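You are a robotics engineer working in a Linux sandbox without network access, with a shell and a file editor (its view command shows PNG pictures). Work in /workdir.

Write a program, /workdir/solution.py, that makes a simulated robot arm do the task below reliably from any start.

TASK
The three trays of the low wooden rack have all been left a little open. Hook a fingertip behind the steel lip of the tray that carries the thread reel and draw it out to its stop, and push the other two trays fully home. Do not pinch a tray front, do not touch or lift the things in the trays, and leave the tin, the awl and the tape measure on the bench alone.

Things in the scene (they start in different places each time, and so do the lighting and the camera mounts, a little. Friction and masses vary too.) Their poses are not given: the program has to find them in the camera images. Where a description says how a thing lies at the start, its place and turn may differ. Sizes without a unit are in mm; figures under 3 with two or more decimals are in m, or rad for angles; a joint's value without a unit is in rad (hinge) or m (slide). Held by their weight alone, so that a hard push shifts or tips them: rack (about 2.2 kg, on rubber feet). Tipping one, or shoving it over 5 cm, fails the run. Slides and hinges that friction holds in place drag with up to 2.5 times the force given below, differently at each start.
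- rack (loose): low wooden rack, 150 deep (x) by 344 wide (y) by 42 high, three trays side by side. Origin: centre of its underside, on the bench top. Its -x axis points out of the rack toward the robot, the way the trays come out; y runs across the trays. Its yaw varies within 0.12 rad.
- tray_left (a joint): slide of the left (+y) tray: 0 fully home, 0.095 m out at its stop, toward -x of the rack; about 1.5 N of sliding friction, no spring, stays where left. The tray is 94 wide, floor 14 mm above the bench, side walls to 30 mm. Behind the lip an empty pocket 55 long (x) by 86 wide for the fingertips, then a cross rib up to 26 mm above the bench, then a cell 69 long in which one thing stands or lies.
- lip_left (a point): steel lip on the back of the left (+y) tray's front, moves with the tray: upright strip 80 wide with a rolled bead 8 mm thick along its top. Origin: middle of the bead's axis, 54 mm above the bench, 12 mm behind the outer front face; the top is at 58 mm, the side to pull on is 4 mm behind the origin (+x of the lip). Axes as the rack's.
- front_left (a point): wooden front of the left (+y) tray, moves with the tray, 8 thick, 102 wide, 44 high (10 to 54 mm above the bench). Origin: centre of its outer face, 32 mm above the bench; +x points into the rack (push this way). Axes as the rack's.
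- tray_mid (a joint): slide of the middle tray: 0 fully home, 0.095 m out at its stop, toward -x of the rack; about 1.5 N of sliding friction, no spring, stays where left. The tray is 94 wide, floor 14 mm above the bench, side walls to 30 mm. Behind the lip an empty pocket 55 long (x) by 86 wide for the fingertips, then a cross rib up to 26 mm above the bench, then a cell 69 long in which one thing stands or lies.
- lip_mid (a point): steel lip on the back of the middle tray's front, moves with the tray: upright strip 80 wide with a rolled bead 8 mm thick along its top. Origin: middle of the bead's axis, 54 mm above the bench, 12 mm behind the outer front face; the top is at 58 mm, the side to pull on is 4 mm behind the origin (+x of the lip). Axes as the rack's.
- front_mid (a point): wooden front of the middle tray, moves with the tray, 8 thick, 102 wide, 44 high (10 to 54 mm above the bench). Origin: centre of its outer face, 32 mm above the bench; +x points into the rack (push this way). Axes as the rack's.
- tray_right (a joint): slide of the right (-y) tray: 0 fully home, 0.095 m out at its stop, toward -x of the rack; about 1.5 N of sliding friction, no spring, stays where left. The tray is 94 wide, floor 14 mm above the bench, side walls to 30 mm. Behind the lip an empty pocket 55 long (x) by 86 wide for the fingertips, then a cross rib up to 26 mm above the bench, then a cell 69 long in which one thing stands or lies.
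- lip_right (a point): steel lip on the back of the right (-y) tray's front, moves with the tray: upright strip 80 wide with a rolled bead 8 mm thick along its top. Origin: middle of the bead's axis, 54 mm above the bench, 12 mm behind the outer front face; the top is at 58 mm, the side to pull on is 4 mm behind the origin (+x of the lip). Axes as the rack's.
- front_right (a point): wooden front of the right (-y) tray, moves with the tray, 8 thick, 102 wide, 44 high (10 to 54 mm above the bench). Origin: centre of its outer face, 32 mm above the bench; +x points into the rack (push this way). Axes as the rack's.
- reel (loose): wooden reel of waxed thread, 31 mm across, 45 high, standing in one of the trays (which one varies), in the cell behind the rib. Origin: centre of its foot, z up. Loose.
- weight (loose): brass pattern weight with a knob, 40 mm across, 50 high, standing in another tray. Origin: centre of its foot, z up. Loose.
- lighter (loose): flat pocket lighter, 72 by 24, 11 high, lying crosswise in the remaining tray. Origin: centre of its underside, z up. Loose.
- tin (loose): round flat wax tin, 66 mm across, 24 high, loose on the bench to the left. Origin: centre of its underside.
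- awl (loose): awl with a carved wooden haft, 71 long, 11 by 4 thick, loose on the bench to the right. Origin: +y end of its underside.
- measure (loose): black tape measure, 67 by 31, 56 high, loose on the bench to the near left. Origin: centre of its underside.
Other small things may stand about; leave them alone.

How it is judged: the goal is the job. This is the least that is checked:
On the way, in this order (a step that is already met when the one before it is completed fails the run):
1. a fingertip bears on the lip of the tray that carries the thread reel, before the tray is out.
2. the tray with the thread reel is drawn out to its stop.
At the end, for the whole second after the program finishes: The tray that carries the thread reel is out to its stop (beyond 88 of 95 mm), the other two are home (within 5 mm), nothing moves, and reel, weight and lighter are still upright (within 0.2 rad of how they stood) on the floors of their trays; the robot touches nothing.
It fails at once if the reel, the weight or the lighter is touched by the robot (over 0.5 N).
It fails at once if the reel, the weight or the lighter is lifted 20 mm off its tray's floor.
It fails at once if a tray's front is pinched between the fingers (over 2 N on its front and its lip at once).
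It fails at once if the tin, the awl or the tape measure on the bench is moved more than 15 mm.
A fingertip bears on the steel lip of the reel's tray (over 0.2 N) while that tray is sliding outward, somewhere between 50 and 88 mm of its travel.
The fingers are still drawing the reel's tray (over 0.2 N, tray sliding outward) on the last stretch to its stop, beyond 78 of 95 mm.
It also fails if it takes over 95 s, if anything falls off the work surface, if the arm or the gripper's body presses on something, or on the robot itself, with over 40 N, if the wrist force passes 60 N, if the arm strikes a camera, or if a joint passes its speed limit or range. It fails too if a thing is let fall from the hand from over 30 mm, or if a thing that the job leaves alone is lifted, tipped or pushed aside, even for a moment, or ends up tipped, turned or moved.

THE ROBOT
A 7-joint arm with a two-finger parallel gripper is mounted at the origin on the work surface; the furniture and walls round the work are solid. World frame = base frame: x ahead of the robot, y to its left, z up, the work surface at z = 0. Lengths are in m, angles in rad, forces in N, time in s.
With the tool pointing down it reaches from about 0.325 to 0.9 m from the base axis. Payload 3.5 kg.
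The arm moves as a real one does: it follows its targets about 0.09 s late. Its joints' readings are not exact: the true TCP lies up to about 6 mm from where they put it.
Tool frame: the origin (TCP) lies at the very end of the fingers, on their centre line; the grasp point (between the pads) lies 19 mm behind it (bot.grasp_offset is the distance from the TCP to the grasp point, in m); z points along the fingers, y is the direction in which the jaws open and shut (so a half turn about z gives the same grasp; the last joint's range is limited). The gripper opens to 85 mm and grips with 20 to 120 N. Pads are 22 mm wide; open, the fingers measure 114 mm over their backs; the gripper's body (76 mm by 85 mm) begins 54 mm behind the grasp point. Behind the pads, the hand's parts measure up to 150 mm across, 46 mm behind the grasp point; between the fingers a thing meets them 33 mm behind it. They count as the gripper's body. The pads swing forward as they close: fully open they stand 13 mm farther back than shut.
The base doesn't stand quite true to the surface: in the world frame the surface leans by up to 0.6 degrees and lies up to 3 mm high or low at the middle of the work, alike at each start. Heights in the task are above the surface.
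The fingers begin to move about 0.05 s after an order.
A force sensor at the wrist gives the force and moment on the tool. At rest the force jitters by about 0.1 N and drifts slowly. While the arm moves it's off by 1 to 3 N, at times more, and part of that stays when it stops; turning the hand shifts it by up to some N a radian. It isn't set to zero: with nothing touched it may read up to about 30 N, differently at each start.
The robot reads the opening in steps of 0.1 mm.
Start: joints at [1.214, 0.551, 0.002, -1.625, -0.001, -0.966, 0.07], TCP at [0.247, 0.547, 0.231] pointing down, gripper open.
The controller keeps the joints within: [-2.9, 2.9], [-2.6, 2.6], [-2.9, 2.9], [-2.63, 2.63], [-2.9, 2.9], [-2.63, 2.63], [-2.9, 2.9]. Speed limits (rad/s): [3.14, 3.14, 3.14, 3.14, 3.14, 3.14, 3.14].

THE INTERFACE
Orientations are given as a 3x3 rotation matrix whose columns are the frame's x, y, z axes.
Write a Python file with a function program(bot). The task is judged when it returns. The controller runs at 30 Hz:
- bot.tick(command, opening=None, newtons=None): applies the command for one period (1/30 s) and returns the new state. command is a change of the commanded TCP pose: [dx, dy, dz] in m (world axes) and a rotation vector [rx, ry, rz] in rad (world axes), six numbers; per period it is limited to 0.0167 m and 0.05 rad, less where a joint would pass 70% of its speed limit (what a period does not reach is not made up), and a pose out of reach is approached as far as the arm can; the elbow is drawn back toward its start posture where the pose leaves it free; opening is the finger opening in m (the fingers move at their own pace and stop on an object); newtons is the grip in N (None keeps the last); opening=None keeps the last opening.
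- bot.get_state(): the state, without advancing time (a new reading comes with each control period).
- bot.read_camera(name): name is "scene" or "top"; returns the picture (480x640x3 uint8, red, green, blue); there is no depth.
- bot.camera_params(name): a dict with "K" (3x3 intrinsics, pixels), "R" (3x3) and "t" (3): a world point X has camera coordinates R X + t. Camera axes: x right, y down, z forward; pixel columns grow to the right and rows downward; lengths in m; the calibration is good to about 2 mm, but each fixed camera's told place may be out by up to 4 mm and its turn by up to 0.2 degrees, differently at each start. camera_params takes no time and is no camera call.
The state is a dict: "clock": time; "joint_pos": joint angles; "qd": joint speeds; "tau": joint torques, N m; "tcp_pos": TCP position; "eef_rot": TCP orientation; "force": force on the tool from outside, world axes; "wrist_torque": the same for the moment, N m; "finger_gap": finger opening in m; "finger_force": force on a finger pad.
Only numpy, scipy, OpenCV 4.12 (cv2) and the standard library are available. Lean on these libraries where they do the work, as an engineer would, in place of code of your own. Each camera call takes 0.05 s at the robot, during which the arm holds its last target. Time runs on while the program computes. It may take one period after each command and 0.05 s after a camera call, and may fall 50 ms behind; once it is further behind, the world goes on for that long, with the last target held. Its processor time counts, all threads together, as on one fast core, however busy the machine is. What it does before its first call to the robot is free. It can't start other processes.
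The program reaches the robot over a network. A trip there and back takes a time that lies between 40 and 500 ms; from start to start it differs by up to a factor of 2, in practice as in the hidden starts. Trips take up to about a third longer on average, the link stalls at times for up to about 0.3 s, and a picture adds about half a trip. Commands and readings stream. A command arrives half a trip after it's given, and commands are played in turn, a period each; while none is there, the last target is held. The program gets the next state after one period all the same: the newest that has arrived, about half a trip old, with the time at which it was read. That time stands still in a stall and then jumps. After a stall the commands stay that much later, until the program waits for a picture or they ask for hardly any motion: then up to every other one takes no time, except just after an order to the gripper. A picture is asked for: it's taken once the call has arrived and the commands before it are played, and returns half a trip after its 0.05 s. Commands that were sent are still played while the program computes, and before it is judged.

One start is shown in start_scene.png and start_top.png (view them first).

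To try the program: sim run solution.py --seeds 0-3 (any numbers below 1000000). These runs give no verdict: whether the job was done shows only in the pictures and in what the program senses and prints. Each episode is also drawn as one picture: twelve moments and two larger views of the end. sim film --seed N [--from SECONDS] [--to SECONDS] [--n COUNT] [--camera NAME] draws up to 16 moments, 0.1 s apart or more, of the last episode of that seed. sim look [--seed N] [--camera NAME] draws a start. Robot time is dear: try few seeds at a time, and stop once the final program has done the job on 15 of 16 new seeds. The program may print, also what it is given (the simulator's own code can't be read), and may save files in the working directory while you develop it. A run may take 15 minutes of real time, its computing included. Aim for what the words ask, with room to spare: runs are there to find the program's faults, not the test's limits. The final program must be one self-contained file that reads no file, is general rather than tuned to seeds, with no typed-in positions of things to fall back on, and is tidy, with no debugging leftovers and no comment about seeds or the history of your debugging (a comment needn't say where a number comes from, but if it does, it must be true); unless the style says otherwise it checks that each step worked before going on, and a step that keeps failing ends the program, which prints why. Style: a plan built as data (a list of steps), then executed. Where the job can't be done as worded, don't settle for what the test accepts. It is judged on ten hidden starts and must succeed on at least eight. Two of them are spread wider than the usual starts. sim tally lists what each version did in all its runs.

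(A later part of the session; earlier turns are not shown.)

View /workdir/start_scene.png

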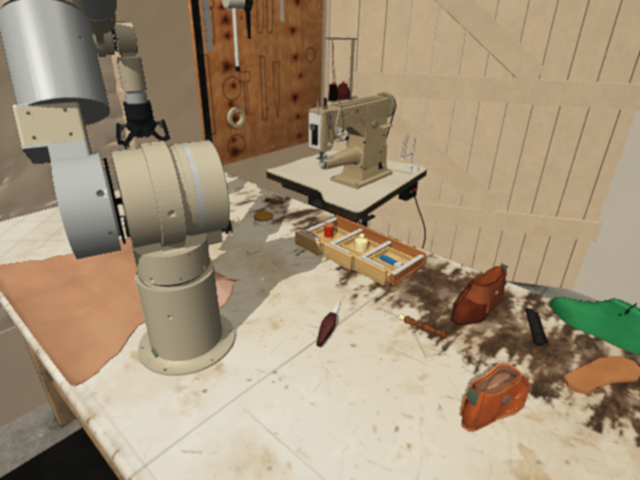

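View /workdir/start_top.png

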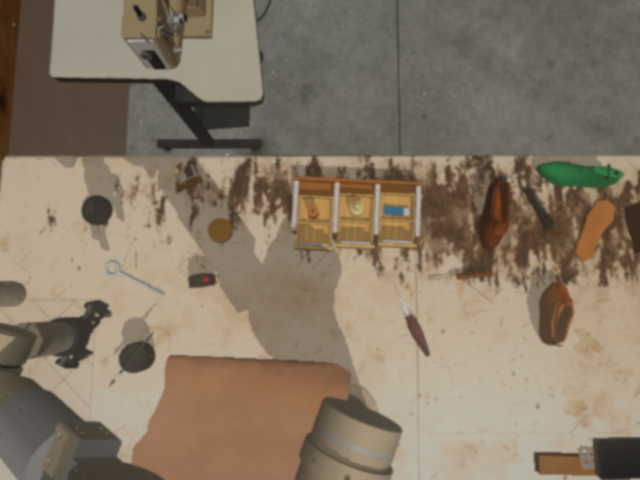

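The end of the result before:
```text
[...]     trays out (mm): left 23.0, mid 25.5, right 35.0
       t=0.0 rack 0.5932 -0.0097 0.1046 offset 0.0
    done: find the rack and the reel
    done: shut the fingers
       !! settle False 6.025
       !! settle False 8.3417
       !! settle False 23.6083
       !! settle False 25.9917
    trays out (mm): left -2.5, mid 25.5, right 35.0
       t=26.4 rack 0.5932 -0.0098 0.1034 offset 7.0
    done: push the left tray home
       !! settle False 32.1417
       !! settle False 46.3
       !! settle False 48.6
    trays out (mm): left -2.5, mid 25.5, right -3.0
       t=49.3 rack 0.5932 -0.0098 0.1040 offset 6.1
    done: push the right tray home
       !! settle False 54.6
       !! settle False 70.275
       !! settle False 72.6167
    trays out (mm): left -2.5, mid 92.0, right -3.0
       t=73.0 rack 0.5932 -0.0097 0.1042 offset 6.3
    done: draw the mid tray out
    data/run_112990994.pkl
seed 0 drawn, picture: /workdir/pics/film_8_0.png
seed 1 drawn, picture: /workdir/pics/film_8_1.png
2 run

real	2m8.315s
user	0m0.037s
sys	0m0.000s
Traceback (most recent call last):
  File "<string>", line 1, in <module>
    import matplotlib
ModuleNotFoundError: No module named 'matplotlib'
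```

```bash
cd /workdir; cat > pl.py <<'E'
import sys,pickle,numpy as np,cv2
def panel(t,Y,name,ph,W=1900,H=190,lim=None):
    im=np.full((H,W,3),255,np.uint8); lo,hi=lim or (Y.min(),Y.max()); x=(t-t[0])/(t[-1]-t[0])*(W-1)
    col={'creep':(200,255,255),'settle':(230,230,230),'line':(255,235,220)}
    for i in range(len(t)-1):
        if ph[i] in col: im[:,int(x[i]):int(x[i+1])+1]=col[ph[i]]
    f=lambda y:(hi-y)/(hi-lo)*(H-1)
    cv2.line(im,(0,int(f(0))),(W,int(f(0))),(120,120,120))
    for y,c in zip(Y.T,[(0,0,255),(0,160,0),(255,0,0)]): cv2.polylines(im,[np.c_[x,f(y).clip(-5,H+5)].astype(np.int32)],False,c)
    cv2.putText(im,f'{name} {lo:.3f}..{hi:.3f}',(5,15),0,.55,(0,0,0)); im[-1]=0; return im
o=[]
for f in sys.argv[1:]:
    L,I=pickle.load(open(f,'rb')); g=lambda k:np.array([l[1][k] for l in L]); ph=[l[2] for l in L]; t=np.arange(len(L))/30
    o+=[panel(t,g('tcp_pos'),'pos',ph),panel(t,g('force')-g('force')[0],'F',ph,H=380,lim=(-22,22)),panel(t,np.abs(g('qd')).max(1)[:,None],'qd',ph,lim=(0,.05))]
cv2.imwrite('z.png',np.vstack(o))
E
python3 pl.py data/run_119200853.pkl data/run_112990994.pkl; python3 -c "
import pickle,numpy as np
np.set_printoptions(precision=1,suppress=True,linewidth=200)
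L,I=pickle.load(open('data/run_119200853.pkl','rb'));c=L[0][1]['tcp_pos'].copy()
for i,l in enumerate(L[:900]):
    c+=l[0][:3]
    if i%8==0:print(i,round(l[1]['clock'],2),l[2],c*1000,(l[1]['tcp_pos']-c)*1000,l[1]['force']-L[0][1]['force'],round(abs(l[1]['qd']).max(),3))
"
```

View /workdir/z.png

View /workdir/pics/film_8_0.png

```text
0 1.63  [246.2 547.3 231.1] [0. 0. 0.] [0. 0. 0.] 0.001
8 1.93  [246.2 547.3 231.1] [-0.1  0.  -0. ] [ 0.1  0.1 -0.1] 0.002
16 2.19  [246.2 547.3 231.1] [-0.  0. -0.] [ 0.   0.  -0.3] 0.001
24 2.39  [246.2 547.3 231.1] [-0. -0. -0.] [ 0.   0.1 -0.4] 0.001
32 2.62  [246.2 547.3 231.1] [ 0. -0.  0.] [-0.   0.2 -0.2] 0.001
40 2.98 swing [258.6 537.  228.1] [-12.5  10.3   3. ] [ 0.   0.2 -0.2] 0.001
48 3.27 swing [298.9 499.3 217.4] [-52.8  48.1  13.7] [ 0.1  0.2 -0.2] 0.001
56 3.47 swing [353.7 433.3 200.4] [-104.4  112.5   30.3] [-1.2  1.4  0.2] 0.089
64 3.77 swing [404.8 343.5 179. ] [-117.3  168.    42.2] [-0.1  0.2  0.3] 0.293
72 3.98 swing [437.5 241.9 155.8] [-109.2  226.    54.4] [-0.1  0.5 -0.2] 0.407
80 4.29 swing [447.2 145.2 133.4] [-54.1 226.2  53.6] [0.8 0.3 0.1] 0.544
88 4.51 swing [439.8  67.6 114.4] [-13.  223.3  54.1] [ 1.8 -0.1 -0.7] 0.598
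96 4.83 swing [427.1  17.  101.2] [ 21.6 151.7  39.7] [ 2.3 -4.8 -1.6] 0.441
104 5.14 swing [419.5  -4.6  95.3] [ 28.3 113.6  30.5] [-0.2 -2.1 -2.3] 0.57
112 5.31 settle [419.2  -5.5  95. ] [22.8 69.3 19.5] [ 2.3 -2.5 -1.1] 0.489
120 5.63 settle [419.2  -5.5  95. ] [ 8.  12.5  5.1] [ 1.2 -1.6 -0.2] 0.255
128 5.92 settle [419.2  -5.5  95. ] [ 1.6 -0.1  0.2] [ 2.1 -1.8 -0. ] 0.054
136 6.2 settle [419.2  -5.5  95. ] [ 1.3 -0.2  0.2] [ 2.  -1.6 -0.2] 0.041
144 6.38 settle [419.2  -5.5  95. ] [ 1.2 -0.4  0.2] [ 2.1 -1.5 -0.3] 0.038
152 6.72 settle [419.2  -5.5  95. ] [ 1.2 -0.6  0.2] [ 2.1 -1.6 -0.1] 0.033
160 6.92 settle [419.2  -5.5  95. ] [ 1.1 -0.6  0.2] [ 1.9 -1.6 -0.2] 0.032
168 7.23 settle [419.2  -5.5  95. ] [ 1.1 -0.6  0.2] [ 1.9 -1.5 -0.2] 0.028
176 7.5  [418.2  -5.   94.8] [ 2.1 -1.1  0.4] [ 2.  -1.6 -0.2] 0.026
184 7.67 settle [418.1  -5.   94.8] [ 2.2 -1.2  0.4] [ 2.  -1.5 -0.4] 0.025
192 7.97 settle [418.1  -5.   94.8] [ 2.1 -1.2  0.4] [ 2.  -1.6 -0.1] 0.021
200 8.31 settle [418.1  -5.   94.8] [ 1.  -0.6  0.2] [ 1.7 -1.7  0.1] 0.019
208 8.46 settle [418.1  -5.   94.8] [ 1.1 -0.6  0.2] [ 1.8 -1.7  0. ] 0.019
216 8.87 settle [418.1  -5.   94.8] [ 1.1 -0.6  0.2] [ 1.8 -1.7 -0.1] 0.016
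224 9.03 settle [418.1  -5.   94.8] [ 1.1 -0.6  0.2] [ 1.8 -1.7  0.1] 0.016
232 9.4 settle [418.1  -5.   94.8] [ 1.1 -0.6  0.2] [ 1.9 -1.8  0. ] 0.013
240 9.6  [418.1  -5.   94.8] [ 1.1 -0.6  0.2] [ 1.8 -1.8  0. ] 0.013
248 9.9  [418.1  -4.9  94.8] [ 1.1 -0.7  0.2] [ 1.7 -1.7 -0. ] 0.01
256 10.18 settle [418.1  -4.9  94.8] [ 1.1 -0.7  0.2] [ 1.8 -1.8  0. ] 0.012
264 10.42 line [418.1  -4.9  92.4] [ 1.1 -0.6  2.6] [ 1.7 -1.8  0.2] 0.01
272 10.71 line [418.1  -4.9  82.6] [ 1.1 -0.6 12.4] [ 1.8 -1.8 -0. ] 0.009
280 10.96 line [418.1  -4.9  67.5] [ 1.1 -0.6 27.5] [ 1.8 -1.8  0. ] 0.008
288 11.24 line [418.1  -4.9  51.1] [ 1.5 -0.7 40.1] [ 1.6 -1.7 -0.2] 0.082
296 11.43 line [418.1  -4.9  37.6] [ 1.3 -0.7 45.8] [ 1.9 -2.3 -0.7] 0.124
304 11.8 line [418.1  -4.9  30.4] [ 1.1 -0.6 31. ] [ 1.9 -1.6  0. ] 0.158
312 12.03 settle [418.1  -4.9  29.8] [ 1.1 -0.6 17.6] [ 1.7 -2.1 -0.6] 0.138
320 12.33 settle [418.1  -4.9  29.8] [ 1.1 -0.6  4.4] [ 1.8 -1.4  0.2] 0.075
328 12.57 settle [418.1  -4.9  29.8] [ 1.1 -0.6  0.2] [ 2.  -1.5 -0.1] 0.007
336 12.85 line [419.6  -5.1  29.8] [-0.3 -0.4  0.2] [ 2.  -1.6 -0.1] 0.002
344 13.07 line [430.8  -6.4  29.8] [-11.7   0.9   0.2] [ 2.2 -1.7 -0. ] 0.001
352 13.39 line [447.1  -8.3  29.8] [-27.9   2.8   0.2] [ 2.1 -1.8  0.1] 0.001
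360 13.67 line [459.3  -9.8  29.8] [-33.8   4.4   0.2] [ 1.8 -1.5 -0.1] 0.117
368 13.93 settle [461.8 -10.1  29.8] [-22.7   2.4   0. ] [-2.4 -1.2  2.8] 0.168
376 14.21 settle [461.8 -10.1  29.8] [-6.5  0.4 -0. ] [-1.8 -0.2  2.8] 0.116
384 14.47 settle [461.8 -10.1  29.8] [ 0.8 -0.5  0. ] [-1.5  0.1  1.6] 0.012
392 14.62 settle [461.8 -10.1  29.8] [ 0.9 -0.6  0. ] [-1.6  1.6  0.6] 0.011
400 15.0 creep [462.3 -10.1  29.8] [ 0.5 -0.8  0. ] [-1.7  1.4  1. ] 0.006
408 15.27 creep [463.3 -10.3  29.8] [-0.5 -0.7  0.1] [-0.8  0.1 -1.4] 0.004
416 15.51 creep [464.4 -10.4  29.8] [-1.6 -0.6  0.1] [-0.9 -0.5 -2.1] 0.005
424 15.75 creep [465.5 -10.5  29.8] [-2.4 -0.5  0.1] [-1.6 -0.7 -3.1] 0.008
432 15.96 creep [466.5 -10.6  29.8] [-2.1 -0.5  0.4] [-2.  -1.1 -3.9] 0.012
440 16.3 creep [467.6 -10.8  29.8] [-1.5 -0.6  0.4] [-2.1 -2.3 -1.4] 0.009
448 16.58 creep [468.6 -10.9  29.8] [-1.4 -0.6  0.3] [-2.1 -2.7  0.4] 0.007
456 16.86 creep [469.7 -11.   29.8] [-1.5 -0.5  0.3] [-2.1 -3.3  1.7] 0.009
464 17.12 creep [470.8 -11.1  29.8] [-1.5 -0.5  0.3] [-2.3 -3.8  2.8] 0.01
472 17.39 creep [471.8 -11.3  29.8] [-1.6 -0.4  0.2] [-2.2 -4.2  2.4] 0.01
480 17.67 creep [472.9 -11.4  29.8] [-1.6 -0.3  0.2] [-2.7 -4.3  1.8] 0.009
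488 17.93 creep [473.9 -11.5  29.8] [-1.6 -0.3  0.2] [-2.4 -3.9  2.1] 0.009
496 18.17 creep [475.  -11.6  29.8] [-1.7 -0.3  0.2] [-2.2 -4.   1.9] 0.009
504 18.38 creep [476.1 -11.8  29.8] [-1.9 -0.3  0.2] [-2.3 -4.2  2. ] 0.01
512 18.74 creep [477.1 -11.9  29.8] [-1.8 -0.3  0.2] [-2.5 -4.3  2. ] 0.009
520 18.97 creep [478.2 -12.   29.8] [-1.9 -0.3  0.2] [-2.2 -4.4  1.8] 0.01
528 19.18 creep [479.2 -12.1  29.8] [-2.1 -0.3  0.2] [-2.3 -4.2  1.8] 0.009
536 19.49 creep [480.3 -12.3  29.8] [-2.  -0.3  0.2] [-2.6 -4.3  2.2] 0.011
544 19.77 creep [481.4 -12.4  29.8] [-3.  -0.2  0.2] [-4.5 -3.4  4.8] 0.015
552 20.05 creep [482.4 -12.5  29.8] [-4.1 -0.   0.2] [-6.7 -2.6  7.2] 0.014
560 20.34 line [478.9 -12.1  29.8] [-0.7 -0.4  0.1] [-8.8 -2.   9.8] 0.013
568 20.61 line [469.2 -11.   30.2] [ 9.  -1.6 -0.3] [-10.6  -1.2  12.1] 0.013
576 20.82 line [469.2 -11.   57.2] [  9.   -1.6 -27.3] [-12.1  -0.7  13.9] 0.013
584 21.11 line [469.2 -11.   91.3] [  9.   -1.4 -61.7] [ 2.7 -1.8  0.1] 0.151
592 21.4 swing [470.9  -4.4  96.4] [ -0.9  -6.  -61.9] [ 1.7 -0.9 -1.4] 0.216
600 21.66 swing [478.4  32.9 105.5] [ -7.3 -44.1 -33.8] [ 1.6 -1.  -0.4] 0.334
608 21.92 swing [484.4 101.5 121.4] [ -12.8 -112.7  -25. ] [ 1.8 -1.7  1. ] 0.045
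616 22.15 swing [476.9 194.5 142.4] [  -4.9 -196.9  -45.5] [ 1.8 -2.2 -0.7] 0.186
624 22.47 swing [446.8 298.8 165.8] [  35.4 -245.2  -55.4] [ 1.1 -1.5 -0.4] 0.415
632 22.71 swing [394.6 396.9 188.9] [  90.3 -281.8  -64.1] [ 2.  -3.9 -0.2] 0.424
640 22.89 swing [332.  474.3 208.8] [ 147.9 -294.5  -69.8] [ 2.6  0.  -0.4] 0.576
648 23.14 swing [277.3 523.9 223.2] [ 178.1 -247.   -62.3] [ 1.  -0.   0.5] 0.596
656 23.5 swing [247.6 546.1 230.3] [ 138.6 -137.5  -38.6] [ 0.4  1.7 -1. ] 0.536
664 23.77 settle [245.1 547.9 230.9] [ 78.1 -65.6 -20. ] [-0.2  1.7  0.9] 0.43
672 24.03 settle [245.1 547.9 230.9] [ 25.6 -20.   -6.7] [-1.1  0.9 -0.4] 0.277
680 24.3 settle [245.1 547.9 230.9] [ 1.4 -0.8  0.4] [-0.5  0.7 -0. ] 0.094
688 24.61 settle [245.1 547.9 230.9] [ 1.7 -1.1  0. ] [-0.1  0.7  0.1] 0.032
696 24.88 settle [245.1 547.9 230.9] [ 1.3 -0.8  0.2] [-0.5  0.6 -0.1] 0.058
704 25.08 settle [245.1 547.9 230.9] [ 1.1 -0.7  0.2] [-0.4  0.5 -0.2] 0.054
712 25.4 settle [245.1 547.9 230.9] [ 1.1 -0.7  0.2] [-0.3  0.4 -0.2] 0.047
720 25.66  [245.1 547.9 230.9] [ 1.1 -0.6  0.2] [-0.3  0.5 -0.2] 0.043
728 25.78  [245.1 547.9 230.9] [ 1.1 -0.6  0.2] [-0.3  0.5 -0.1] 0.041
736 26.21 settle [245.1 547.9 230.9] [ 1.  -0.6  0.2] [-0.3  0.4 -0.1] 0.035
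744 26.37 settle [245.1 547.9 230.9] [ 1.1 -0.6  0.2] [-0.4  0.3 -0.1] 0.032
752 26.73 settle [245.1 547.9 230.9] [ 1.1 -0.6  0.2] [-0.3  0.4 -0.1] 0.028
760 26.92 settle [245.1 547.9 230.9] [ 1.1 -0.6  0.2] [-0.4  0.3 -0.1] 0.026
768 27.18 settle [245.1 547.9 230.9] [ 1.1 -0.6  0.2] [-0.4  0.4 -0.1] 0.022
776 27.5 settle [245.1 547.9 230.9] [ 1.1 -0.6  0.2] [-0.3  0.4 -0.1] 0.021
784 27.78 settle [245.1 547.9 230.9] [ 1.1 -0.6  0.2] [-0.3  0.4 -0.2] 0.02
792 28.0  [245.1 547.8 230.9] [ 1.1 -0.6  0.2] [-0.4  0.4 -0.1] 0.017
800 28.33 settle [245.1 547.8 230.9] [ 1.1 -0.6  0.2] [-0.3  0.4 -0.2] 0.016
808 28.42 settle [245.1 547.8 230.9] [ 1.1 -0.6  0.2] [-0.5  0.4 -0. ] 0.016
816 28.82 settle [245.1 547.8 230.9] [ 1.1 -0.6  0.2] [-0.3  0.3 -0.2] 0.014
824 29.12 settle [245.1 547.8 230.9] [ 1.1 -0.6  0.2] [-0.3  0.4 -0.1] 0.012
832 30.65 swing [246.  547.2 230.7] [0.2 0.1 0.4] [-0.2  0.5 -0.1] 0.001
840 30.86 swing [267.5 531.1 226.5] [-21.3  16.1   4.6] [-0.3  0.4 -0.1] 0.001
848 31.18 swing [312.2 492.  217. ] [-66.   55.2  14.1] [-0.2  0.5 -0.1] 0.001
856 31.46 swing [369.  428.1 203. ] [-112.8  112.1   26.3] [-1.2  1.1  0.7] 0.15
864 31.68 swing [423.  341.2 185.7] [-137.6  175.7   37.6] [ 0.2  1.  -0.2] 0.28
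872 31.82 swing [461.1 239.  166.5] [-149.7  254.5   51.3] [1.  1.2 0.1] 0.355
880 32.12 swing [476.4 134.1 147. ] [-101.1  287.2   55.2] [0.2 0.7 0.2] 0.5
888 32.49 swing [470.4  39.7 128.8] [-38.2 285.6  54.6] [2.  1.  0.9] 0.595
896 32.77 swing [451.5 -34.7 113.4] [ 16.4 253.3  49.9] [2.2 0.1 0.6] 0.656
```

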